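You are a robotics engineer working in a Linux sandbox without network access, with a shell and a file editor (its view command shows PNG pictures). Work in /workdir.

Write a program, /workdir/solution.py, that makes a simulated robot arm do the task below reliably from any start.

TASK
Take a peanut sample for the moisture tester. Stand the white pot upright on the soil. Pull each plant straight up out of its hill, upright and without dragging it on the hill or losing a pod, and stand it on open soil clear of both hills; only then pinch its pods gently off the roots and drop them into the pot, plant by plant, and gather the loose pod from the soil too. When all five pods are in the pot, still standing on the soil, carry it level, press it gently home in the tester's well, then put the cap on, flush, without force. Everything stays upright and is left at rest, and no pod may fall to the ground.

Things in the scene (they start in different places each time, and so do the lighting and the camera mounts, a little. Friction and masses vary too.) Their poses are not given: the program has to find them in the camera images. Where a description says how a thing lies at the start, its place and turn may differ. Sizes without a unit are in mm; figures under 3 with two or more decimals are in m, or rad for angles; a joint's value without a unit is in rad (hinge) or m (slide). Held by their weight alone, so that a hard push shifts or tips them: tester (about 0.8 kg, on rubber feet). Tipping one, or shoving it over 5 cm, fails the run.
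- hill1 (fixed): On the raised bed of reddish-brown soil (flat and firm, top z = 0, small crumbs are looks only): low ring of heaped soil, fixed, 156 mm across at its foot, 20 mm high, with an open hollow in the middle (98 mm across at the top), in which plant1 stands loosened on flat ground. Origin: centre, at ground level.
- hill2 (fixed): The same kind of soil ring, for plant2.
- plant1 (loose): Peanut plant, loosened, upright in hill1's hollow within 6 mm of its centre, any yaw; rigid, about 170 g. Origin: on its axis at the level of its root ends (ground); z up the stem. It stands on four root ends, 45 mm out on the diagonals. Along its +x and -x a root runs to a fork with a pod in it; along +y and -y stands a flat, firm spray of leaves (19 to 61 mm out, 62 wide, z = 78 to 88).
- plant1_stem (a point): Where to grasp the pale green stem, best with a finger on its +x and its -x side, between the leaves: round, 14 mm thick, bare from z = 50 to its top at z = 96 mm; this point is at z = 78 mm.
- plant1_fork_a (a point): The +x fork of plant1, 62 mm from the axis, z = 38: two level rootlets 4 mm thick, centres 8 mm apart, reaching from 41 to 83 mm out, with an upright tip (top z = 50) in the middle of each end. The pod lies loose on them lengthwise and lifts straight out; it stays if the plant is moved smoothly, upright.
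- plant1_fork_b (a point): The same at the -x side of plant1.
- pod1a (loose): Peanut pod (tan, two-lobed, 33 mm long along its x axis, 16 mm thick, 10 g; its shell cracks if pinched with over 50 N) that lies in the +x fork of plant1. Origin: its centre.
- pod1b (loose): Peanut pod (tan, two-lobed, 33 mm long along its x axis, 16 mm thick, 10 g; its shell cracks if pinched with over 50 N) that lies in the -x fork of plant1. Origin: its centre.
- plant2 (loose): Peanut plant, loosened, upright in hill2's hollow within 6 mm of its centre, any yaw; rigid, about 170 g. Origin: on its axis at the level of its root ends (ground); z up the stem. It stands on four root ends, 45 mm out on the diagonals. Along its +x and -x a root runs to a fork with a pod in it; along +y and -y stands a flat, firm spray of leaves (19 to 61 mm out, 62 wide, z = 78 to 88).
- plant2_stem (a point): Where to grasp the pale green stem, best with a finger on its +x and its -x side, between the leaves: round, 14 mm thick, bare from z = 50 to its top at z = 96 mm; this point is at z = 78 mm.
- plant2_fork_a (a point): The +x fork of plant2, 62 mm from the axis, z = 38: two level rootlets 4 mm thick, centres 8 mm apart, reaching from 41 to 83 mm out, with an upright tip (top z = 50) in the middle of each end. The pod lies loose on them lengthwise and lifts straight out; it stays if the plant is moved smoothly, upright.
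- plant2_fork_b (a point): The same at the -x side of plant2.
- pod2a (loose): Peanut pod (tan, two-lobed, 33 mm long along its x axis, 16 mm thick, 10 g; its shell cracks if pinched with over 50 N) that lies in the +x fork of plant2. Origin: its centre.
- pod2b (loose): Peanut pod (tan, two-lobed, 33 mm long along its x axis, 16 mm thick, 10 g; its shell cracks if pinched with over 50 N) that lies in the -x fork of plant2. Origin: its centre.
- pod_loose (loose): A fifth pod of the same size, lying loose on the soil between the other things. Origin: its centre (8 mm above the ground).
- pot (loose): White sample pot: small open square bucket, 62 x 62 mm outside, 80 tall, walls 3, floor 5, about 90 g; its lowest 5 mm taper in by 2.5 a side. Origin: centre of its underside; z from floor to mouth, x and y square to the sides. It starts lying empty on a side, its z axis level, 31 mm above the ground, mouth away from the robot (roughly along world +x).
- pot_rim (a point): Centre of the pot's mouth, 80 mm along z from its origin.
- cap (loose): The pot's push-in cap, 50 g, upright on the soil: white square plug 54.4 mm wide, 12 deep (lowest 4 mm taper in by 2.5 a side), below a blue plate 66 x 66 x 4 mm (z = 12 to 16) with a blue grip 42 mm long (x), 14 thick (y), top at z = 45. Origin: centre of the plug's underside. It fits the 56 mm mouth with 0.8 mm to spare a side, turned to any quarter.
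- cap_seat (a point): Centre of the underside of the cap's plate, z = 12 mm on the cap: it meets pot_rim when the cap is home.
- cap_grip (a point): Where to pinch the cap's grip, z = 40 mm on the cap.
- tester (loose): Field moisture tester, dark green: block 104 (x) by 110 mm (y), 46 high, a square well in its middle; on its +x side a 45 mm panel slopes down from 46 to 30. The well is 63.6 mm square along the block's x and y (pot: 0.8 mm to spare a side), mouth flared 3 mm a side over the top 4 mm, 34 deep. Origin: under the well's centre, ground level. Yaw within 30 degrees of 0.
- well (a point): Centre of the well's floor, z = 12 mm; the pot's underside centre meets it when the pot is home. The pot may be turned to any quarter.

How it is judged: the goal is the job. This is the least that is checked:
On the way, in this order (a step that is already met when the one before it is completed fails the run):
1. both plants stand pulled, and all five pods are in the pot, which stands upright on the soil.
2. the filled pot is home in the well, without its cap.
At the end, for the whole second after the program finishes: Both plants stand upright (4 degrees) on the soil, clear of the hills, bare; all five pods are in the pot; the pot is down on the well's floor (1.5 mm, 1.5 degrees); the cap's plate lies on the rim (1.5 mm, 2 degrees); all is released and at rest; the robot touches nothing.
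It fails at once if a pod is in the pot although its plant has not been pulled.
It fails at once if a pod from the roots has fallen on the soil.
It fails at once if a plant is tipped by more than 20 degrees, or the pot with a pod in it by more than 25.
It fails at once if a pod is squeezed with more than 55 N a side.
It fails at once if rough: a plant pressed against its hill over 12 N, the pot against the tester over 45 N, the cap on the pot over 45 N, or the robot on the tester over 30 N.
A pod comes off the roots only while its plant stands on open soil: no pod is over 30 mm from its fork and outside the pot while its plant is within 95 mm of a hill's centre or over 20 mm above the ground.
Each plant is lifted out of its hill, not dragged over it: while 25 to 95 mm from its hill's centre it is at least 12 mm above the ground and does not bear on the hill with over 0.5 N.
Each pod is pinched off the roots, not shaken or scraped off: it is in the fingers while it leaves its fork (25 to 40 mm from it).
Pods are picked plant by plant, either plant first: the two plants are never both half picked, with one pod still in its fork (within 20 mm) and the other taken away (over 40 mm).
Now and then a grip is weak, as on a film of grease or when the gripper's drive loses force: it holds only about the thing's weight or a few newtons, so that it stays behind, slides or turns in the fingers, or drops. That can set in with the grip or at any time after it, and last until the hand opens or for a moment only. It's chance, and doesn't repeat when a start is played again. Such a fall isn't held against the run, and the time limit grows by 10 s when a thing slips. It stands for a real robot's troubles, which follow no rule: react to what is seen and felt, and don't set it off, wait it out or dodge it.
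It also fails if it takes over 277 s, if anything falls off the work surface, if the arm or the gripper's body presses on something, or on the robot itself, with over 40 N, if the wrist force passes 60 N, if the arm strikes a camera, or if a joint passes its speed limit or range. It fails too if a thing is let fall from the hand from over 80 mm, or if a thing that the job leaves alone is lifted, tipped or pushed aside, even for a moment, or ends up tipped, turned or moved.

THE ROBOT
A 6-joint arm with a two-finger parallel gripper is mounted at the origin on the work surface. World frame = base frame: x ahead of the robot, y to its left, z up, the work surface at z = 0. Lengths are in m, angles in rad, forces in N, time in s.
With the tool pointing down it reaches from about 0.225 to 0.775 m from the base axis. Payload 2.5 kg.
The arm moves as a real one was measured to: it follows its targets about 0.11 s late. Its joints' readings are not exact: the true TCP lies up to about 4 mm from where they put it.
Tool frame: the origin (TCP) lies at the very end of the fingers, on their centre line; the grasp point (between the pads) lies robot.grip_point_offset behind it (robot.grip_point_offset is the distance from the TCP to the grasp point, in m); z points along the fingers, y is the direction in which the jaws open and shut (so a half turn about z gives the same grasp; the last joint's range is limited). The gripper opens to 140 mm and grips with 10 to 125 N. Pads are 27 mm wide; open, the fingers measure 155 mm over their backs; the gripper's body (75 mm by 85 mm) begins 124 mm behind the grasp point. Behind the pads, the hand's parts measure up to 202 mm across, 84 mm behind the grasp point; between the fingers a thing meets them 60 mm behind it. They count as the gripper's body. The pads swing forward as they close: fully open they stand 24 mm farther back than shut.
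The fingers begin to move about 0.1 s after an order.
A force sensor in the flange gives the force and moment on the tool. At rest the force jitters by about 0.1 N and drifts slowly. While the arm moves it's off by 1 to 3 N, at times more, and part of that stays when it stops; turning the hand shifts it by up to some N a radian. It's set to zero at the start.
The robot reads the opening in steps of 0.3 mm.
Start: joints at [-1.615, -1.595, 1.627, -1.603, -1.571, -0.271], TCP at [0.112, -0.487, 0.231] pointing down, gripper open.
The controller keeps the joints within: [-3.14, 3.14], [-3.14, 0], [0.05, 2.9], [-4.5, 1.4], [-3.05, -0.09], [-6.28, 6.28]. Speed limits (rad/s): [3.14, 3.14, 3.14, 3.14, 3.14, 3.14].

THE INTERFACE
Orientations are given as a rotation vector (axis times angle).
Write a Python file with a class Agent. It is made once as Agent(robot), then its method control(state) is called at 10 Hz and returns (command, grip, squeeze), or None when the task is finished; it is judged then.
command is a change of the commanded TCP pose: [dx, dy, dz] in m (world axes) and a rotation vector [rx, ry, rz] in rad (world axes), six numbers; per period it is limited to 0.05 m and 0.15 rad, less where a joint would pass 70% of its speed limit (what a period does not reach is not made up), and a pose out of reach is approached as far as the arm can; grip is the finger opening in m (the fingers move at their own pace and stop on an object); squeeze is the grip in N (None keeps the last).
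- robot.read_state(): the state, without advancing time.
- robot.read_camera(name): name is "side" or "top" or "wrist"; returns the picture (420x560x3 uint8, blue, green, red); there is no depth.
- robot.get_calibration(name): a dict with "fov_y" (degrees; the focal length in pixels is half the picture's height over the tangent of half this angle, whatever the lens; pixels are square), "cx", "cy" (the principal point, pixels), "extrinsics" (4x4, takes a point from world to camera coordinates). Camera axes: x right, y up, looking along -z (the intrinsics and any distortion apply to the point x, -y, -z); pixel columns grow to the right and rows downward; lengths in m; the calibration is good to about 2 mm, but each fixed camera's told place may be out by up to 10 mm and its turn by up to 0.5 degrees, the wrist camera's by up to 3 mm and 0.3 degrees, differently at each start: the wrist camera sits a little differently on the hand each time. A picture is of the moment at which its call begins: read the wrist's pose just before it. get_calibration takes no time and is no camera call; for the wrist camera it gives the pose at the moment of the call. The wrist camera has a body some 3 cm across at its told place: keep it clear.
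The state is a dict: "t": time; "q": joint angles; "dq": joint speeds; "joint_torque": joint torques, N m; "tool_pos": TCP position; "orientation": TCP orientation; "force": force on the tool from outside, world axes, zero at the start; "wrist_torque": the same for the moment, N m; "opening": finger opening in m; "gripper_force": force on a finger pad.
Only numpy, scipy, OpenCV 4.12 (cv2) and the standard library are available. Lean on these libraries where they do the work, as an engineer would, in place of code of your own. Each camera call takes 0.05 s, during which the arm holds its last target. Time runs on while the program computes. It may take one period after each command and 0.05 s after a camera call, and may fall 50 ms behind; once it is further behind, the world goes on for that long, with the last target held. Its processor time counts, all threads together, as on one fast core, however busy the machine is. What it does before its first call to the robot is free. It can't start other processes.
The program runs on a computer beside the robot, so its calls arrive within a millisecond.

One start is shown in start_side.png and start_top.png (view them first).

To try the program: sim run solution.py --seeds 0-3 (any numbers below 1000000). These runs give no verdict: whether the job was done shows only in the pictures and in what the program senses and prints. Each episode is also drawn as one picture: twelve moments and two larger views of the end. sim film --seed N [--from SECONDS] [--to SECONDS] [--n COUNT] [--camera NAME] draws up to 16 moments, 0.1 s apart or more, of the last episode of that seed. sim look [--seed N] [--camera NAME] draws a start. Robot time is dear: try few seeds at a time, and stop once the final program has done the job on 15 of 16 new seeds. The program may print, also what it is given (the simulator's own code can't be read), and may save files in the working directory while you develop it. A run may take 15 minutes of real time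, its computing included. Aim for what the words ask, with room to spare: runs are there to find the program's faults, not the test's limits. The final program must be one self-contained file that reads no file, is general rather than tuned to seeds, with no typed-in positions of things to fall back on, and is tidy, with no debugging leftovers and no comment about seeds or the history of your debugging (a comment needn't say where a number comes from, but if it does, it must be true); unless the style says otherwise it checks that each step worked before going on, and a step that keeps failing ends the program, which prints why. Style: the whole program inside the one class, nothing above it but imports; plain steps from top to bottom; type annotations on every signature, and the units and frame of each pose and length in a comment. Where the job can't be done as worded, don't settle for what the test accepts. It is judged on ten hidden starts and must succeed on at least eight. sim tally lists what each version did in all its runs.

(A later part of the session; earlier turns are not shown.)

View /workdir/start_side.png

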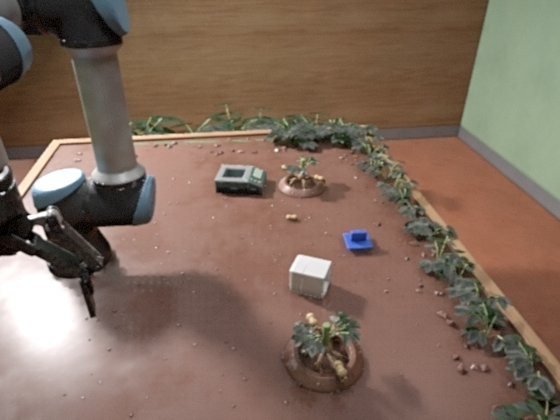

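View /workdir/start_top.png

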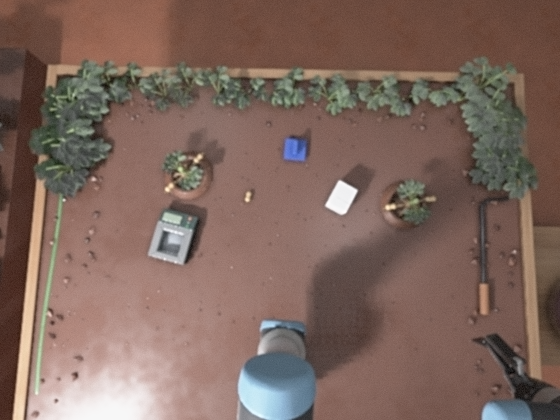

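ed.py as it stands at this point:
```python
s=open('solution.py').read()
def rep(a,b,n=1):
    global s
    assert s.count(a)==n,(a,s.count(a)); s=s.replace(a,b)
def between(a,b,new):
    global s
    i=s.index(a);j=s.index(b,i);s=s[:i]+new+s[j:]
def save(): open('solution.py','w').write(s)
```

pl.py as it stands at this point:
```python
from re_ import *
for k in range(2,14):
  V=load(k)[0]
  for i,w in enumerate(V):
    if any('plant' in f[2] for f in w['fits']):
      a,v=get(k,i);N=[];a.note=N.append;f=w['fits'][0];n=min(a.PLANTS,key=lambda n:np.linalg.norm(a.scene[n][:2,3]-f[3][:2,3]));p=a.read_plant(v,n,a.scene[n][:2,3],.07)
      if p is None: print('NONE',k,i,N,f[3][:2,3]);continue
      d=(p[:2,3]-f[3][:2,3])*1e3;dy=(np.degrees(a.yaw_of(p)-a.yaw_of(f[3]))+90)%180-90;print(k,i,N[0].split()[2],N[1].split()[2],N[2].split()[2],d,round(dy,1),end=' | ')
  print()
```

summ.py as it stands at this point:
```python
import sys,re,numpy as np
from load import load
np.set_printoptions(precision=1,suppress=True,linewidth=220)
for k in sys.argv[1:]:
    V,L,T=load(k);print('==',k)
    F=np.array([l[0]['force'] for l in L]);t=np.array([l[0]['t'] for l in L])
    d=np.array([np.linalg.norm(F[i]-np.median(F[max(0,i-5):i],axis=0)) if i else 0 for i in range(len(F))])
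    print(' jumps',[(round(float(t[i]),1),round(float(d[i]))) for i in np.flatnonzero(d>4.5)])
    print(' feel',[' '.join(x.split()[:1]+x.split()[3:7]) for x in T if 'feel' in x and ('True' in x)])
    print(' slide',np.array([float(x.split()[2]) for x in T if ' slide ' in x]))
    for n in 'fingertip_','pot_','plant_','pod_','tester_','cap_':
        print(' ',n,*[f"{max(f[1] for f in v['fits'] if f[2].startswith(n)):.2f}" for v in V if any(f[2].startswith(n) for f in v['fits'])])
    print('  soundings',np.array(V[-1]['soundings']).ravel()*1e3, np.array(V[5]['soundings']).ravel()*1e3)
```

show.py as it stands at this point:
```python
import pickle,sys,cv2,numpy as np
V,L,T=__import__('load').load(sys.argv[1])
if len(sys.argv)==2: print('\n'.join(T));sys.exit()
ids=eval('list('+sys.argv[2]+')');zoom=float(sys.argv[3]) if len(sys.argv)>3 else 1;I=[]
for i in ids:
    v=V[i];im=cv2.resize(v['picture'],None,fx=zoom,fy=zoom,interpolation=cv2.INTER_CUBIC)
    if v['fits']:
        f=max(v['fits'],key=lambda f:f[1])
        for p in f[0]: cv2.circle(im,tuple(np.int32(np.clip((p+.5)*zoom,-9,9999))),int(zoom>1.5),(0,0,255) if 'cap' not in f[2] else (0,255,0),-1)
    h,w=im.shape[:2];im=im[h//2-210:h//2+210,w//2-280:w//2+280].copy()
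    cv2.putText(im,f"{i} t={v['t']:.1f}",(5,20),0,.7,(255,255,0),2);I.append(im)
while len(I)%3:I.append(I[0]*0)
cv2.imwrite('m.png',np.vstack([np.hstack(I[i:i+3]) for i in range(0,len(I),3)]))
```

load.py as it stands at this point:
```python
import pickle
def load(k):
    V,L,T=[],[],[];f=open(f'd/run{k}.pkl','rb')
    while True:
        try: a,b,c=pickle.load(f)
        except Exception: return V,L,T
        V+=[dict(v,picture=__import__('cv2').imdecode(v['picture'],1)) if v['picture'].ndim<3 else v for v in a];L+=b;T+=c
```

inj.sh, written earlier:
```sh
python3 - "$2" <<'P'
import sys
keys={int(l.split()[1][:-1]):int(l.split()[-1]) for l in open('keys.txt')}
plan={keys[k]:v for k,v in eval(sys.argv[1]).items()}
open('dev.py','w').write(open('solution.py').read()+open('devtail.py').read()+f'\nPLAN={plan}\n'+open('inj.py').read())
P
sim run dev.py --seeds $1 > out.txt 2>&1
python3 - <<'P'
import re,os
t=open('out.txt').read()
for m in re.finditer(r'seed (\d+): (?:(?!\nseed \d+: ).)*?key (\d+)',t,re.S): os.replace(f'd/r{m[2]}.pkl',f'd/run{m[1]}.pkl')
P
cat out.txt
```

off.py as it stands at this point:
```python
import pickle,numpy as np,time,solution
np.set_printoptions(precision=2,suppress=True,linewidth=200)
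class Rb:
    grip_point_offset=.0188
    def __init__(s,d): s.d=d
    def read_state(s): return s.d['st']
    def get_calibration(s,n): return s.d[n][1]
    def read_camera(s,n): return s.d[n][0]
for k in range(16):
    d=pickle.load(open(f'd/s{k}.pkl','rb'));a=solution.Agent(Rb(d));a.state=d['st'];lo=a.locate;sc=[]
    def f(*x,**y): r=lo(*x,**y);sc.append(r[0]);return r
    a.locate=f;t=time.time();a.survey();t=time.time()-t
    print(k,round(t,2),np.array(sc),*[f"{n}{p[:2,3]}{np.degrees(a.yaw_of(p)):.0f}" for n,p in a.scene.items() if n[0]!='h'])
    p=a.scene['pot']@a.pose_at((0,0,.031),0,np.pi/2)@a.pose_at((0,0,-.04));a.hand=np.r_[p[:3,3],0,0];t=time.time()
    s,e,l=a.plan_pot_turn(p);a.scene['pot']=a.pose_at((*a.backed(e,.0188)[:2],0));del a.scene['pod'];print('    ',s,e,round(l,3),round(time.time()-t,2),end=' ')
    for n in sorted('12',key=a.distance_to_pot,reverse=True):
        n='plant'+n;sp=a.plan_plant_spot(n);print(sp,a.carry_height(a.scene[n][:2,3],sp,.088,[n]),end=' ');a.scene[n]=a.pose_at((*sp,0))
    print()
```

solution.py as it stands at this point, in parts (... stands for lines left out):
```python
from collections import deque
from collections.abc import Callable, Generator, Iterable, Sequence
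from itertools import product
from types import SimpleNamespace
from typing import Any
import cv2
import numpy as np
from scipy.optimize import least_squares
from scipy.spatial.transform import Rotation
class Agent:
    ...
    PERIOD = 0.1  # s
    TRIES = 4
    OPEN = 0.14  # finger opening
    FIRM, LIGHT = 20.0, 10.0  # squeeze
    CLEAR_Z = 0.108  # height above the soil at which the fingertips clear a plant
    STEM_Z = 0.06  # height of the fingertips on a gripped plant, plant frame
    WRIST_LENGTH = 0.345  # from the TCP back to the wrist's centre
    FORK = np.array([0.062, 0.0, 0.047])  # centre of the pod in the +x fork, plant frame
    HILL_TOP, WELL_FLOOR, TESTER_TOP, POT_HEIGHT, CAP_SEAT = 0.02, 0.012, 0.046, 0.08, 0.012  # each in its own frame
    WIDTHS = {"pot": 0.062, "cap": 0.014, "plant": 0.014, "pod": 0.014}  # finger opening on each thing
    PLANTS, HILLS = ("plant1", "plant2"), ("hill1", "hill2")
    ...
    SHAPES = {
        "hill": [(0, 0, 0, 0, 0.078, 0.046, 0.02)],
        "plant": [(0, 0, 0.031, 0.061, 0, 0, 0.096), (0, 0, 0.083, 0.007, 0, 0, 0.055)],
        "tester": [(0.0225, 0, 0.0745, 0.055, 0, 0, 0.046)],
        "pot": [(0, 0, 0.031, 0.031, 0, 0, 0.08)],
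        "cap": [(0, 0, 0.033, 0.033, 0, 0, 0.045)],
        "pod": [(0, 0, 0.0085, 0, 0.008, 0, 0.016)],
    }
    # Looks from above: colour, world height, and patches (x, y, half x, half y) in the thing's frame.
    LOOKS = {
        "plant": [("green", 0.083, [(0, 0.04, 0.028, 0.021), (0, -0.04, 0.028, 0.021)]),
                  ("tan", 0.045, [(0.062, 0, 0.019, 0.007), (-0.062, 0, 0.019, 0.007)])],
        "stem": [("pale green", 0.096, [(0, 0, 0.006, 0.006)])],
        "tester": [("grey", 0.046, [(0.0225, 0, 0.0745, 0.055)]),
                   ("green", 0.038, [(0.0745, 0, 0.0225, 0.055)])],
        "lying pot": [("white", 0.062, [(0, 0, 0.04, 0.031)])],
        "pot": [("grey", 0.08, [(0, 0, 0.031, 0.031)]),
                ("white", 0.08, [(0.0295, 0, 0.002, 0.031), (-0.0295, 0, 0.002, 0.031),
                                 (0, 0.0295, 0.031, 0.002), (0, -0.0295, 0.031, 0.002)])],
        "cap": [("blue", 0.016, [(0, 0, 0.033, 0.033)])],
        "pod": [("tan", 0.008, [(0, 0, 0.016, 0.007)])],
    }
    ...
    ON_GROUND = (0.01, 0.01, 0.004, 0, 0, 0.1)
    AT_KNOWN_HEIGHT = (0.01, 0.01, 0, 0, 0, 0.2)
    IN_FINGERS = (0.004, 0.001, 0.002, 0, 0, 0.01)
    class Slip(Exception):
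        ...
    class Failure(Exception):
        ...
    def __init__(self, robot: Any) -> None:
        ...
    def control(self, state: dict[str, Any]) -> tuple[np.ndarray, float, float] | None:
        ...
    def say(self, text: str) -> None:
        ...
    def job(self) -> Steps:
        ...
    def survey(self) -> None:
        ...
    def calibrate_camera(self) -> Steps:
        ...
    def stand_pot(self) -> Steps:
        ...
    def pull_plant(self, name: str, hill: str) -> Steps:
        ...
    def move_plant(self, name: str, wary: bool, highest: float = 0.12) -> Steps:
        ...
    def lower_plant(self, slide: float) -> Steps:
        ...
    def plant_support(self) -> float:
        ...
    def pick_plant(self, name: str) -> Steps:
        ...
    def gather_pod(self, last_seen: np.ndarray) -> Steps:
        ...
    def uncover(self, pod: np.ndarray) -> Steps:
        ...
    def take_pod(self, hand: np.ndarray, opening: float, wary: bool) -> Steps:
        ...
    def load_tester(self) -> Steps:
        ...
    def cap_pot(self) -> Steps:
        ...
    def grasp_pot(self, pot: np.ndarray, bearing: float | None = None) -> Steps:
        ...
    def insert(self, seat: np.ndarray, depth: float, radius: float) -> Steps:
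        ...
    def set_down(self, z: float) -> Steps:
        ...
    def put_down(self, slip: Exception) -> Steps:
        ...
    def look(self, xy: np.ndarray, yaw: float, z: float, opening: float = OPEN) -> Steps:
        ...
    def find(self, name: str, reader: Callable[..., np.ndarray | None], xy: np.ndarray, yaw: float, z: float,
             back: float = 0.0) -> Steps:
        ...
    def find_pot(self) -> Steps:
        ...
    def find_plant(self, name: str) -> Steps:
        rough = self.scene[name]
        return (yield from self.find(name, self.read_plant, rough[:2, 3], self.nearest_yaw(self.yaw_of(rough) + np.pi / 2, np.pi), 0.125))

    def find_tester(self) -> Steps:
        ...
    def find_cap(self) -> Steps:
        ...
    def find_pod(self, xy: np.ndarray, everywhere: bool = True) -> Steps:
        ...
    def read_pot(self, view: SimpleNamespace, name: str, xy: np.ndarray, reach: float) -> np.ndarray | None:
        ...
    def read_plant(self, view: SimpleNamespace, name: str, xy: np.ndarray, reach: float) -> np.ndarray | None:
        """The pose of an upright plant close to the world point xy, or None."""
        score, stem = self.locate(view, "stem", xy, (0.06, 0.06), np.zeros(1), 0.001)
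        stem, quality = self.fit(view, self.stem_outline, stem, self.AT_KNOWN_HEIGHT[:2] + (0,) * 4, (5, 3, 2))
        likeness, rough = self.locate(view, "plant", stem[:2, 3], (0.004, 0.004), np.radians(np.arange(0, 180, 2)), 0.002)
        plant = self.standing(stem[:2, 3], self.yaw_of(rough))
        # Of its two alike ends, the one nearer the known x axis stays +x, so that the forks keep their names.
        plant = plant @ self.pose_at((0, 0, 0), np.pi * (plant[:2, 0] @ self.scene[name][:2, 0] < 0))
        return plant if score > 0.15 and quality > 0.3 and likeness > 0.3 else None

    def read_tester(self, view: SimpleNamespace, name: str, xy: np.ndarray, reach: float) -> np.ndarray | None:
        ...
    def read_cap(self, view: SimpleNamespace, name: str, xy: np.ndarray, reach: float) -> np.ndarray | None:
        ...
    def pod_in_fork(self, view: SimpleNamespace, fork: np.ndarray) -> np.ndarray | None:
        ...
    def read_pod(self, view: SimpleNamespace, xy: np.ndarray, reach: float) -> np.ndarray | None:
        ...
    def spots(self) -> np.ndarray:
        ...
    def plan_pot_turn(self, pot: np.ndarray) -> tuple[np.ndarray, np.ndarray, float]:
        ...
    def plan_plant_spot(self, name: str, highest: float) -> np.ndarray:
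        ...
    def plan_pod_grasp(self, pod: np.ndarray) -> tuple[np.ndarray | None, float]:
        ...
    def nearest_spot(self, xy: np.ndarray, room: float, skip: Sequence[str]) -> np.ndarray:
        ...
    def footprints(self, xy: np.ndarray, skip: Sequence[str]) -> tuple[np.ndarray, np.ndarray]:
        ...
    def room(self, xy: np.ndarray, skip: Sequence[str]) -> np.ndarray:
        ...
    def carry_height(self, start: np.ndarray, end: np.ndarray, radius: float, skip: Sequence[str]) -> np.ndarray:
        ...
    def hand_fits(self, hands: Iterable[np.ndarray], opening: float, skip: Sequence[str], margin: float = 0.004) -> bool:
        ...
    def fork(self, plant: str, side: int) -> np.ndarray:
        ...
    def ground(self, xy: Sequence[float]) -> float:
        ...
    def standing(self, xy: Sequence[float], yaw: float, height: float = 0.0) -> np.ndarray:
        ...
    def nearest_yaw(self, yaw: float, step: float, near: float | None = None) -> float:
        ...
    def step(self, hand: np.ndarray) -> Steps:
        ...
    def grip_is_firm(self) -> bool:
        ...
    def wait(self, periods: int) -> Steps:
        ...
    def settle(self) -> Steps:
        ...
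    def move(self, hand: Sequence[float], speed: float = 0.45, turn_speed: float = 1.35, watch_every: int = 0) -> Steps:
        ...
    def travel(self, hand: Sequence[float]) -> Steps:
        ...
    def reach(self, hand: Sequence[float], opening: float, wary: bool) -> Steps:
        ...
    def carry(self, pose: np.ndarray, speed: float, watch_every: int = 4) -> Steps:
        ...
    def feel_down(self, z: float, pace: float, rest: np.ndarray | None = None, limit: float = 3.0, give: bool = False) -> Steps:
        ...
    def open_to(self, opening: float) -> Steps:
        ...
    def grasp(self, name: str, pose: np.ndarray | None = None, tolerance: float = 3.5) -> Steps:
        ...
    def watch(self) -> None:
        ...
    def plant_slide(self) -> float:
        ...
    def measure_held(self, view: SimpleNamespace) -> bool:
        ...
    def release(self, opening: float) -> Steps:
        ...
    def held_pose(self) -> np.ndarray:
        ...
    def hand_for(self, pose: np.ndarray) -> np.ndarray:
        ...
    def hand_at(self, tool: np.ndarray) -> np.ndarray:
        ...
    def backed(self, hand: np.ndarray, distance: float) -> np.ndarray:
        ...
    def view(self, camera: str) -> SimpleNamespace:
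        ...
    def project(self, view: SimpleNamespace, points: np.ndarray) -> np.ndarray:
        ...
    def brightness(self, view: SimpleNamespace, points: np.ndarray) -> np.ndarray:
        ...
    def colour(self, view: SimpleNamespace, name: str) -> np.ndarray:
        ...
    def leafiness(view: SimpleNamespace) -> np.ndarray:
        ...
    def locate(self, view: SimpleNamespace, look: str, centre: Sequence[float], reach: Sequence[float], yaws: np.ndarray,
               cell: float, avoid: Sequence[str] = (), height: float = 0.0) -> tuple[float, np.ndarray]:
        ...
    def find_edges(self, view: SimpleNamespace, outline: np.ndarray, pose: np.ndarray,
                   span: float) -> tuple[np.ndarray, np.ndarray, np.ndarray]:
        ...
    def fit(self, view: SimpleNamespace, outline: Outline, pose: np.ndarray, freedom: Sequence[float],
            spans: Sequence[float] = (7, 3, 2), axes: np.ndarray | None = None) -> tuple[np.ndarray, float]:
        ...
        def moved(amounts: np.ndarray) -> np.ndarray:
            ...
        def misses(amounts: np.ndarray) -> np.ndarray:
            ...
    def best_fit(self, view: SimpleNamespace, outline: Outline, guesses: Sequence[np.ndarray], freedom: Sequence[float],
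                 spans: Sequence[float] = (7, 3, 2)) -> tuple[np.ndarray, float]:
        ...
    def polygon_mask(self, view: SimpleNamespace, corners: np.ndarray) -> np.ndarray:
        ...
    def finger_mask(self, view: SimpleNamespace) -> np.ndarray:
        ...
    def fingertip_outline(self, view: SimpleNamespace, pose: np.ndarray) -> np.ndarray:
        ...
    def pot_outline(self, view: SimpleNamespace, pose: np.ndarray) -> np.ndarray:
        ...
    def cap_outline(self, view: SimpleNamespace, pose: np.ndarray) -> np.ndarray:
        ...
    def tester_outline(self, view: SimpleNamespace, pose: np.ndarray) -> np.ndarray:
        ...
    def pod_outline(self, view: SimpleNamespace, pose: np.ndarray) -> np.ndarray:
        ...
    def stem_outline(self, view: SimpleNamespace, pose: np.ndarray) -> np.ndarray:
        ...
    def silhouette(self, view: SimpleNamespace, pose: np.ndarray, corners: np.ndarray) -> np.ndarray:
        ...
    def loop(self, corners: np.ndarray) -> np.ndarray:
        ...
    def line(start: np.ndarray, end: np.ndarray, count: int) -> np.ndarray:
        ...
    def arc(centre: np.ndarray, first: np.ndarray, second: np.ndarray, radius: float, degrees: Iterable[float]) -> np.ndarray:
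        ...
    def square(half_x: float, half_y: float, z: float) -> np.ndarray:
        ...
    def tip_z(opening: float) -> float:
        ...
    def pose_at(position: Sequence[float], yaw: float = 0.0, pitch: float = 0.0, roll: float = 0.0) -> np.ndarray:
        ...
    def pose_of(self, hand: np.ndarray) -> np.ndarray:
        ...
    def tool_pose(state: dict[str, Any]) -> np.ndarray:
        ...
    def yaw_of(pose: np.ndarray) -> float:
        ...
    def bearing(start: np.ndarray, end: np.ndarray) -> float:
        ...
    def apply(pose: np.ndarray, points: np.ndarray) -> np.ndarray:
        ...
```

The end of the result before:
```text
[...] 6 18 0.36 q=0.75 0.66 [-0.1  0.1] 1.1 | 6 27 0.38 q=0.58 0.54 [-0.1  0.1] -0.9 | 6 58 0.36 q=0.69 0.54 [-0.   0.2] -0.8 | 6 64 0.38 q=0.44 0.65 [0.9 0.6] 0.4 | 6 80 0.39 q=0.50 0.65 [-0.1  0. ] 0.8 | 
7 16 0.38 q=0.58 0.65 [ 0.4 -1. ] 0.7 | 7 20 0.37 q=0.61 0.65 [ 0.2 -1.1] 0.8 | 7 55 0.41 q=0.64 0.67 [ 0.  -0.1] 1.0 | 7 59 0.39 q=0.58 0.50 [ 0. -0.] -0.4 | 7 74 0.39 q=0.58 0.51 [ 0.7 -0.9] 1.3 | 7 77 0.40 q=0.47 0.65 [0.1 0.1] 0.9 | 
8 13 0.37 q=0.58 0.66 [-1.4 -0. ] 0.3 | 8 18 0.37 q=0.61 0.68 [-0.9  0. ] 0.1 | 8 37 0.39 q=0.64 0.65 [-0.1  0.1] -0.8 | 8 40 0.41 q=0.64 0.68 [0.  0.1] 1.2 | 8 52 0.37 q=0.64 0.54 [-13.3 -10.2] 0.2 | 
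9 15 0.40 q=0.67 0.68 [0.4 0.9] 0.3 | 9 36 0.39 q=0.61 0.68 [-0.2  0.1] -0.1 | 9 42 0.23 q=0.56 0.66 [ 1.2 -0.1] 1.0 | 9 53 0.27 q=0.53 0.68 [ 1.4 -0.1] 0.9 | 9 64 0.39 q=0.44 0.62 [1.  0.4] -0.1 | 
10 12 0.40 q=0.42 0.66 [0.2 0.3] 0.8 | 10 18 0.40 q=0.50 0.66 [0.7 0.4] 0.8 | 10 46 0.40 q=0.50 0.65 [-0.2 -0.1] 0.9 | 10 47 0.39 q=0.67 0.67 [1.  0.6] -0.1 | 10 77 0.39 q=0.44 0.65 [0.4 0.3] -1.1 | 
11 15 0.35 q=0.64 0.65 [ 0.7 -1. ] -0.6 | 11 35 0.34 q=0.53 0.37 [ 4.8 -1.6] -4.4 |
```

```bash
cd /workdir; python3 - <<'E'
from ed import *
rep("[(0, 0.04, 0.028, 0.021), (0, -0.04, 0.028, 0.021)]","[(0, 0.04, 0.037, 0.016), (0, -0.04, 0.037, 0.016), (0, 0, 0.012, 0.068)]")
rep("[(0.062, 0, 0.019, 0.007), (-0.062, 0, 0.019, 0.007)]","[(0.062, 0, 0.019, 0.007), (-0.062, 0, 0.019, 0.007), (0, 0, 0.06, 0.004)]")
rep("score > 0.15 and quality > 0.3 and likeness > 0.3","score > 0.15 and quality > 0.2 and likeness > 0.25")
rep('''        return (yield from self.find(name, self.read_plant, rough[:2, 3], self.nearest_yaw(self.yaw_of(rough) + np.pi / 2, np.pi), 0.125))
''','''        yaw = self.nearest_yaw(self.yaw_of(rough) + np.pi / 2, np.pi)
        # With the camera straight over the stem, its top shows as a plain disc.
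        return (yield from self.find(name, self.read_plant, rough[:2, 3], yaw, 0.12, back=0.065))
''')
save()
o=open('off.py').read();o=o[:o.index("    p=a.scene['pot']@")];open('off.py','w').write(o)
E
python3 pl.py 2>&1 | head -30; python3 off.py
```

```text
2 13 0.37 q=0.28 0.61 [2.  3.5] 0.5 | 2 35 0.39 q=0.53 0.60 [-0.  -1.5] 0.2 | 2 38 0.43 q=0.67 0.63 [0.1 0.2] -1.2 | 2 57 0.36 q=0.53 0.61 [ 0.9 -0.9] 0.8 | 
3 13 0.36 q=0.58 0.64 [-0.6  0.7] -0.0 | 3 33 0.39 q=0.61 0.67 [ 0. -0.] 0.5 | 3 36 0.37 q=0.47 0.59 [0.2 0.3] -1.0 | 3 53 0.40 q=0.53 0.62 [0.4 0.2] -0.0 | 
4 13 0.40 q=0.56 0.64 [0.9 0.2] -0.9 | 4 31 0.38 q=0.50 0.56 [0.3 0.6] -0.5 | 4 34 0.36 q=0.53 0.58 [0.2 0.4] -0.5 | 4 55 0.38 q=0.50 0.56 [0.2 0.5] 0.3 | 
5 13 0.38 q=0.44 0.63 [ 0.9 -0.1] -0.3 | 5 34 0.39 q=0.42 0.60 [ 0.6 -0.7] -0.4 | 5 37 0.42 q=0.61 0.65 [1.1 0.2] -0.2 | 5 55 0.34 q=0.47 0.60 [ 0.5 -0.5] -0.5 | 
6 18 0.36 q=0.75 0.62 [-0.1  0.1] -0.9 | 6 27 0.38 q=0.58 0.55 [-0.1  0.1] -0.9 | 6 58 0.36 q=0.69 0.56 [-0.   0.2] -0.8 | 6 64 0.38 q=0.44 0.58 [0.9 0.6] 0.4 | 6 80 0.39 q=0.50 0.57 [-0.1  0. ] 0.8 | 
7 16 0.38 q=0.58 0.60 [ 0.4 -1. ] 0.7 | 7 20 0.37 q=0.61 0.60 [ 0.2 -1.1] 0.8 | 7 55 0.41 q=0.64 0.63 [ 0.  -0.1] 1.0 | 7 59 0.39 q=0.58 0.49 [ 0. -0.] -0.4 | 7 74 0.39 q=0.58 0.51 [ 0.7 -0.9] 1.3 | 7 77 0.40 q=0.47 0.59 [0.1 0.1] -1.1 | 
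8 13 0.37 q=0.58 0.61 [-1.4 -0. ] 0.3 | 8 18 0.37 q=0.61 0.61 [-0.9  0. ] 0.1 | 8 37 0.39 q=0.64 0.59 [-0.1  0.1] 1.2 | 8 40 0.41 q=0.64 0.61 [0.  0.1] 1.2 | 8 52 0.37 q=0.64 0.53 [-13.3 -10.2] 0.2 | 
9 15 0.40 q=0.67 0.60 [0.4 0.9] 0.3 | 9 36 0.39 q=0.61 0.59 [-0.2  0.1] -0.1 | 9 42 0.23 q=0.56 0.56 [ 1.2 -0.1] 1.0 | 9 53 0.27 q=0.53 0.57 [ 1.4 -0.1] 0.9 | 9 64 0.39 q=0.44 0.54 [1.  0.4] -0.1 | 
10 12 0.40 q=0.42 0.61 [0.2 0.3] 0.8 | 10 18 0.40 q=0.50 0.62 [0.7 0.4] 0.8 | 10 46 0.40 q=0.50 0.58 [-0.2 -0.1] 0.9 | 10 47 0.39 q=0.67 0.64 [1.  0.6] -0.1 | 10 77 0.39 q=0.44 0.58 [0.4 0.3] -1.1 | 
11 15 0.35 q=0.64 0.60 [ 0.7 -1. ] -0.6 | 11 35 0.34 q=0.53 0.44 [ 4.8 -1.6] 11.6 | 


0 1.68 [0.59 0.53 0.63 0.74 0.66 0.78] plant1[ 0.54 -0.36]40 plant2[0.6  0.24]-40 tester[0.43 0.36]20 cap[ 0.62 -0.  ]-20 pot[ 0.48 -0.15]-0 pod[0.46 0.01]70
1 1.37 [0.54 0.5  0.49 0.7  0.76 0.78] plant1[0.41 0.39]-50 plant2[ 0.55 -0.37]-30 tester[0.64 0.23]-30 cap[0.6  0.03]-90 pot[ 0.45 -0.13]-0 pod[ 0.49 -0.  ]-20
2 1.25 [0.57 0.5  0.63 0.72 0.68 0.76] plant1[ 0.53 -0.4 ]-20 plant2[0.41 0.35]-10 tester[0.61 0.23]5 cap[0.64 0.01]-90 pot[ 0.48 -0.12]20 pod[0.48 0.02]50
3 1.25 [0.55 0.54 0.63 0.8  0.67 0.79] plant1[0.4  0.34]40 plant2[ 0.54 -0.41]30 tester[0.63 0.2 ]-25 cap[ 0.64 -0.01]-60 pot[ 0.47 -0.14]10 pod[ 0.48 -0.01]40
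4 1.1 [0.53 0.53 0.56 0.78 0.8  0.78] plant1[0.45 0.43]-70 plant2[0.55 0.26]-40 tester[ 0.54 -0.4 ]5 cap[0.65 0.06]-30 pot[ 0.49 -0.07]-10 pod[0.54 0.1 ]-40
5 1.31 [0.58 0.46 0.49 0.76 0.73 0.73] plant1[ 0.59 -0.33]20 plant2[0.46 0.47]-80 tester[0.61 0.2 ]25 cap[0.63 0.01]-20 pot[ 0.44 -0.19]-40 pod[0.51 0.12]-70
6 1.21 [0.54 0.54 0.55 0.79 0.64 0.78] plant1[0.43 0.26]70 plant2[ 0.48 -0.49]60 tester[0.61 0.25]-25 cap[0.55 0.08]-20 pot[ 0.45 -0.27]-40 pod[ 0.54 -0.03]40
7 1.37 [0.6  0.53 0.67 0.66 0.66 0.77] plant1[ 0.52 -0.36]20 plant2[0.6  0.21]-0 tester[0.42 0.38]-5 cap[0.64 0.01]-30 pot[ 0.47 -0.18]-0 pod[0.45 0.  ]50
8 1.32 [0.55 0.53 0.64 0.83 0.68 0.79] plant1[ 0.58 -0.34]80 plant2[0.59 0.18]20 tester[0.42 0.39]-5 cap[ 0.67 -0.12]-70 pot[ 0.52 -0.14]40 pod[ 0.54 -0.02]-70
9 1.29 [0.48 0.46 0.57 0.83 0.79 0.79] plant1[0.54 0.38]-20 plant2[0.64 0.19]70 tester[ 0.57 -0.36]-0 cap[0.72 0.03]-20 pot[ 0.53 -0.03]40 pod[0.45 0.01]-40
10 1.27 [0.54 0.51 0.56 0.76 0.76 0.77] plant1[0.62 0.17]-60 plant2[0.48 0.31]70 tester[ 0.55 -0.37]30 cap[ 0.67 -0.02]-10 pot[ 0.56 -0.09]-10 pod[ 0.42 -0.1 ]20
11 1.32 [0.55 0.53 0.61 0.7  0.64 0.8 ] plant1[ 0.51 -0.4 ]50 plant2[0.58 0.2 ]-60 tester[0.39 0.36]5 cap[0.61 0.02]-10 pot[ 0.46 -0.2 ]-10 pod[0.44 0.03]70
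12 1.47 [0.56 0.5  0.4  0.76 0.69 0.78] plant1[ 0.5  -0.38]-40 plant2[0.52 0.19]-20 tester[0.41 0.39]20 cap[0.62 0.01]-40 pot[ 0.6  -0.26]-30 pod[0.43 0.06]-70
13 1.21 [0.54 0.45 0.53 0.73 0.74 0.79] plant1[ 0.55 -0.4 ]50 plant2[0.45 0.38]50 tester[0.62 0.21]25 cap[ 0.63 -0.01]-70 pot[ 0.51 -0.14]10 pod[0.45 0.04]-70
14 1.25 [0.56 0.51 0.6  0.71 0.77 0.75] plant1[ 0.57 -0.24]10 plant2[0.38 0.28]80 tester[0.63 0.24]-0 cap[ 0.64 -0.01]-70 pot[ 0.45 -0.11]-20 pod[ 0.42 -0.01]-40
15 1.22 [0.54 0.52 0.59 0.74 0.79 0.77] plant1[0.33 0.37]40 plant2[0.56 0.31]-80 tester[ 0.55 -0.39]30 cap[0.66 0.09]-30 pot[ 0.56 -0.04]30 pod[ 0.43 -0.07]50
```

```bash
cd /workdir; time sh inj.sh 0,11,14,15 "{11:['noload',('plant',1,'d>.01',99,1)],0:['noload',('plant',1,'d>.06',99,1),('pod',1,'dpot<.075',.3,0),('pod',4,'dpot<.04',.3,0)],14:['nopick','nopull',('pot',2,'dt<.09',.5,0),('cap',1,'dt<.07',.3,0),('cap',2,'dt<.02',.3,0)],15:['nopick','nopull',('pot',1,'dp>.75',.6,0),('cap',1,'dt<.04',.3,0)]}"; python3 summ.py 0 11 14 15 | grep -E "==|jumps"
```

```text
seed 0: ran (134.39 s, 1.84 s of it while the program computed)
  peaks (forces smoothed over 0.04 s; joint_speed as a share of its limit): {'wrist_N': 50.6, 'joint_speed': 0.43}
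  printed:
    key 11552123
      17.9 s  the pot stands upright
      23.8 s  INJECT ('pod', 1, 'dpot<.075', 0.3, 0)
      24.4 s  pod has left the fingers
      28.0 s  moving pot away from a fallen pod
      44.0 s  pod 1 is in the pot
      54.2 s  INJECT ('plant', 1, 'd>.06', 99, 1)
      54.5 s  plant1 has slipped in the fingers
      63.0 s  plant1 stands on open soil
      72.8 s  pod 2 is in the pot
      74.7 s  a pod of plant1 has fallen; searching for it
     102.1 s  pod has left the fingers
     109.5 s  pod has left the fingers
     117.0 s  pod has left the fingers
     124.5 s  pod has left the fingers
     132.1 s  pod has left the fingers
     133.1 s  stopped: a loose pod cannot be gathered
    views 71 cam 44 real 445
seed 11: ran (101.36 s, 2.46 s of it while the program computed)
  peaks (forces smoothed over 0.04 s; joint_speed as a share of its limit): {'wrist_N': 8.46, 'joint_speed': 0.39}
  printed:
    key 11863761
      17.6 s  the pot stands upright
      25.8 s  pod 1 is in the pot
      35.0 s  INJECT ('plant', 1, 'd>.01', 99, 1)
      35.3 s  plant1 has slipped in the fingers
      45.3 s  plant1 stands on open soil
      54.9 s  pod 2 is in the pot
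      63.8 s  pod 3 is in the pot
      67.6 s  the grip on plant2 has gone weak
      85.7 s  plant2 stands on open soil
      93.5 s  pod 4 is in the pot
     100.1 s  pod 5 is in the pot
     100.1 s  stopped: end of test
    views 74 cam 92 real 414
seed 14: stopped at 58.13 s: the force at the wrist passed 60 N (58.13 s, 1.92 s of it while the program computed)
  peaks (forces smoothed over 0.04 s; joint_speed as a share of its limit): {'wrist_N': 60.55, 'joint_speed': 0.54}
  printed:
    key 11882248
      15.6 s  the pot stands upright
      22.4 s  INJECT ('pot', 2, 'dt<.09', 0.5, 0)
      23.9 s  pot has turned in the fingers; putting it down to start again
      42.0 s  the pot is home in the well
      48.6 s  INJECT ('cap', 1, 'dt<.07', 0.3, 0)
      49.2 s  cap has left the fingers; putting it down to start again
seed 15: ran (58.29 s, 0.84 s of it while the program computed)
  peaks (forces smoothed over 0.04 s; joint_speed as a share of its limit): {'wrist_N': 8.19, 'joint_speed': 0.4}
  printed:
    key 11858190
       6.5 s  the grip on pot has gone weak; putting it down to start again
      23.3 s  the pot stands upright
      28.1 s  the grip on pot has gone weak; putting it down to start again
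      42.2 s  the pot is home in the well
      52.7 s  INJECT ('cap', 1, 'dt<.04', 0.3, 0)
      56.9 s  the cap is on
      56.9 s  done: five pods in the capped pot, home in the tester
    views 41 cam 46 real 270
seed 0 drawn, picture: /workdir/pics/film_66_0.png
seed 11 drawn, picture: /workdir/pics/film_66_11.png
seed 14 drawn, picture: /workdir/pics/film_66_14.png
seed 15 drawn, picture: /workdir/pics/film_66_15.png
4 run
== 0
 jumps [(34.1, 9), (34.2, 8), (101.0, 19), (101.1, 16), (101.4, 6), (101.6, 8), (101.8, 49), (101.9, 42), (102.0, 41), (102.1, 51), (102.2, 49), (102.3, 50), (108.4, 19), (108.5, 17), (108.8, 6), (109.0, 8), (109.2, 49), (109.3, 42), (109.4, 41), (109.5, 52), (109.6, 50), (109.7, 50), (115.9, 19), (116.0, 16), (116.3, 6), (116.5, 8), (116.7, 50), (116.8, 44), (116.9, 43), (117.0, 52), (117.1, 50), (117.2, 50), (123.4, 19), (123.5, 16), (123.8, 6), (124.0, 8), (124.2, 49), (124.3, 43), (124.4, 42), (124.5, 52), (124.6, 50), (124.7, 50), (131.0, 20), (131.1, 17), (131.4, 6), (131.6, 8), (131.8, 49), (131.9, 42), (132.0, 42), (132.1, 51), (132.2, 51), (132.3, 51)]
== 11
 jumps [(14.2, 6), (14.3, 6), (43.4, 5), (43.5, 6)]
== 14
 jumps [(12.2, 5), (12.3, 5), (30.3, 8), (30.4, 7), (40.3, 6), (40.4, 11), (40.5, 7), (40.6, 5), (40.7, 5), (40.8, 5), (58.1, 57)]
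== 15
 jumps [(19.9, 5), (20.0, 5), (30.1, 7), (30.2, 7), (40.6, 8), (40.7, 6), (55.7, 5)]

real	7m39.061s
user	0m0.171s
sys	0m0.056s
```

```bash
cd /workdir; python3 show.py 0 | awk '$1>53 && $1<104' | grep -v slide; python3 show.py 14 | awk '$1>21' | grep -vE "locate" | awk '!/fit cap/ || $3>"q=0.6"'; python3 show.py 0 '[33,34,36,46,48,62,63,64,65]' 1.2; cp m.png m0.png; python3 -c "
from load import *
import os
n=len(load(14)[0]);os.system(f'python3 show.py 14 [{n-3},{n-2},{n-1}] 2')"
```

View /workdir/m0.png

View /workdir/m.png

```text
  53.1 view 33
  53.5 view 34
  53.8 view 35
  54.2 view 36
  54.2 ## INJECT ('plant', 1, 'd>.06', 99, 1)
  54.5 view 37
  54.5 ## plant1 has slipped in the fingers
  54.9 view 38
  55.3    feel to 88.3 at 90.5 True maxF [1.  1.2 4. ]
  55.8 view 39
  56.2 view 40
  56.4 view 41
  56.7 view 42
  56.9 view 43
  57.4 view 44
  57.7 view 45
  58.1 view 46
  58.4 view 47
  59.2 view 48
  59.8 view 49
  60.5 view 50
  61.3    feel to 70.1 at 79.9 True maxF [1.4 0.7 5.4]
  63.0 view 51
  63.0    locate stem 0.38 [ 456.  -199.    -1.3] -0
  63.0    fit stem q=0.69  [ 455.2 -198.4   -1.3] yaw -0.0 z [  0.   0. 100.]
  63.0    locate plant 0.54 [ 455.2 -198.4   -1.3] 16
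  63.0 ## plant1 stands on open soil
  65.6 view 52
  65.6    locate pod 0.86 [ 397.6 -213.5   37.7] -164
  65.6    fit pod q=0.80  [ 397.1 -213.8   45.7] yaw -165.6 z [  0.   0. 100.]
  67.4    feel to 37.7 at 37.7 False maxF [0.2 0.3 2.1]
  67.8    grasp pod 13.9 F 19.9
  72.8 ## pod 2 is in the pot
  74.7 view 53
  74.7    locate pod 0.29 [ 506.8 -184.3   37.7] -170
  74.7    fit pod q=0.28  [ 506.6 -183.8   45.7] yaw -150.3 z [  0.   0. 100.]
  74.7 ## a pod of plant1 has fallen; searching for it
  75.8 view 54
  75.8    locate pod 0.42 [ 451.8 -196.3   -1.3] 84
  75.8    fit pod q=0.57  [ 450.  -200.5    6.7] yaw 82.7 z [  0.   0. 100.]
  78.0 view 55
  78.0    locate pod 0.82 [ 513.3 -341.8   -1.3] 36
  78.0    fit pod q=0.67  [ 514.9 -342.1    6.7] yaw 55.1 z [  0.   0. 100.]
  81.8 view 56
  81.8    locate pod 0.81 [ 516.3 -340.3   -1.3] 36
  81.8    fit pod q=0.59  [ 516.5 -342.5    6.7] yaw 49.7 z [  0.   0. 100.]
  84.2 view 57
  84.2    locate pod 0.44 [ 463.8 -190.5   -1.3] 156
  84.2    fit pod q=0.50  [ 465.9 -189.2    6.7] yaw 131.9 z [  0.   0. 100.]
  85.4 view 58
  85.4    locate pod 0.52 [ 450.2 -192.6   -1.3] 108
  85.4    fit pod q=0.57  [ 450.8 -193.1    6.7] yaw 113.6 z [  0.   0. 100.]
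  86.7 view 59
  86.7    locate pod 0.41 [ 472.5 -210.    -1.3] 144
  86.7    fit pod q=0.41  [ 471.8 -208.7    6.7] yaw 152.9 z [  0.   0. 100.]
  87.9 view 60
  87.9    locate pod 0.00 [ 75.2 -92.4  -1.3] -0
  87.9    fit pod q=0.00  [ 75.2 -92.4   6.7] yaw -0.0 z [  0.   0. 100.]
  89.2 view 61
  89.2    locate pod 0.00 [-25.2  33.   -1.3] -0
  89.2    fit pod q=0.00  [-25.2  33.    6.7] yaw -0.0 z [  0.   0. 100.]
  90.6 view 62
  90.6    locate pod 0.16 [623.9 260.7  -1.3] -0
  90.6    fit pod q=0.42  [623.2 261.3   6.7] yaw -12.2 z [  0.   0. 100.]
  92.0 view 63
  92.0    locate pod 0.44 [580.8 241.2  -1.3] 60
  92.0    fit pod q=0.59  [580.6 243.4   6.7] yaw 40.4 z [  0.   0. 100.]
  93.3 view 64
  93.3    locate pod 0.42 [585.5 249.   -1.3] 168
  93.3    fit pod q=0.48  [583.8 251.6   6.7] yaw 178.4 z [  0.   0. 100.]
  94.7 view 65
  94.7    locate pod 0.87 [ 514.8 -340.2   -1.3] 36
  94.7    fit pod q=0.74  [ 514.5 -340.3    6.7] yaw 36.1 z [  0.   0. 100.]
  95.8 view 66
  95.8    locate pod 0.86 [ 514.5 -341.8   -1.3] 36
  95.8    fit pod q=0.93  [ 514.2 -341.4    6.7] yaw 37.1 z [  0.   0. 100.]
 101.1    feel to 5.7 at 14.4 True maxF [ 6.6  4.8 18.9]
 101.5    feel to 1.7 at 14.5 True maxF [ 5.1  3.7 13.1]
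 102.0    grasp pod 26.1 F 17.4
 102.1 ## pod has left the fingers
  21.3 view 17
  21.3    fit pot q=0.97 tool [-0.2 -0.3 45.1] yaw 89.8 z [   0.    0. -100.]
  21.6 view 18
  21.6    fit pot q=0.97 tool [-0.  -0.3 45. ] yaw 90.2 z [  -0.    0. -100.]
  22.0 view 19
  22.0    fit pot q=0.95 tool [-0.  -0.4 45. ] yaw 90.2 z [  -0.    0. -100.]
  22.4 ## INJECT ('pot', 2, 'dt<.09', 0.5, 0)
  23.4 view 20
  23.4    fit pot q=0.40 tool [-3.2 -0.2 43.5] yaw 89.2 z [   0.    0. -100.]
  23.4    fit pot q=0.68 tool [ 3.  -0.5 49.8] yaw 89.6 z [   0.    0. -100.]
  23.4    fit pot q=0.60 tool [ 3.  -1.5 50.1] yaw 89.8 z [   0.    0. -100.]
  23.4    fit pot q=0.72 tool [ 1.7 -0.3 57.9] yaw 89.6 z [   0.    0. -100.]
  23.9 ## pot has turned in the fingers; putting it down to start again
  25.2 view 21
  25.2    fit pot q=0.40 tool [-4.5 -0.1 50.7] yaw 89.4 z [   0.    0. -100.]
  25.2    fit pot q=0.49 tool [-4.6 -1.  63.2] yaw 88.9 z [   0.    0. -100.]
  25.2    fit pot q=0.52 tool [-0.4 -0.1 55.8] yaw 89.0 z [   0.    0. -100.]
  25.2    fit pot q=0.55 tool [-0.4 -0.  55.7] yaw 88.8 z [   0.    0. -100.]
  30.4    feel to 38.2 at 53.8 True maxF [2.6 0.8 8. ]
  31.9 view 22
  31.9    fit pot q=0.28  [581.8 111.8  21.2] yaw 9.9 z [98.5 17.2  0. ]
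  31.9    fit pot q=0.70  [666.8 122.   32. ] yaw -174.4 z [-99.5  -9.8   0. ]
  31.9    fit pot q=0.96  [624.  119.7  -1.7] yaw 5.6 z [  0.   0. 100.]
  33.7 view 23
  33.7    fit pot q=0.93 tool [-0.9 -0.5 46.8] yaw 180.0 z [   0.    0. -100.]
  33.7    grasp pot 61.4 F 21.8
  34.3 view 24
  34.3    fit pot q=0.92 tool [-0.8 -0.5 46.7] yaw -180.0 z [   0.    0. -100.]
  34.5 view 25
  34.5    fit pot q=0.93 tool [-0.8 -0.5 46.6] yaw 179.9 z [   0.    0. -100.]
  34.8 view 26
  34.8    fit pot q=0.92 tool [-0.8 -0.5 46.7] yaw 180.0 z [   0.    0. -100.]
  35.2 view 27
  35.2    fit pot q=0.94 tool [-0.8 -0.5 46.8] yaw -179.9 z [  -0.    0. -100.]
  36.5 view 28
  36.5    fit pot q=0.94 tool [-0.7 -0.3 46.3] yaw 179.8 z [   0.    0. -100.]
  38.3    feel to 79.4 at 79.4 False maxF [1.1 0.8 0.5]
  39.4    feel to 57.4 at 57.4 False maxF [0.8 1.5 0.9]
  40.5    feel to 48.4 at 53.6 True maxF [3.1 0.6 9.9]
  42.0 view 29
  42.0    fit pot q=0.11  [579.2 195.6  43.5] yaw -94.1 z [ -7.2 -99.7   0. ]
  42.0    fit pot q=0.12  [564.4 118.8  30.1] yaw 86.3 z [ 6.4 99.8  0. ]
  42.0    fit pot q=0.10  [574.9 158.6   4.2] yaw -15.3 z [  0.   0. 100.]
  42.0    fit pot q=0.94  [638.5 227.6  10.9] yaw 4.1 z [  0.   0. 100.]
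  42.0    fit pot q=0.60  [655.  237.1  53.1] yaw 4.3 z [  0.   0. 100.]
  42.0 ## the pot is home in the well
  43.5 view 30
  45.6 view 31
  45.6    grasp cap 12.9 F 21.9
  46.0 view 32
  46.4 view 33
  46.8 view 34
  47.3 view 35
  47.8 view 36
  48.3 view 37
  48.6 ## INJECT ('cap', 1, 'dt<.07', 0.3, 0)
  49.2 ## cap has left the fingers; putting it down to start again
  50.7 view 38
  53.2 view 39
  54.9 view 40
```

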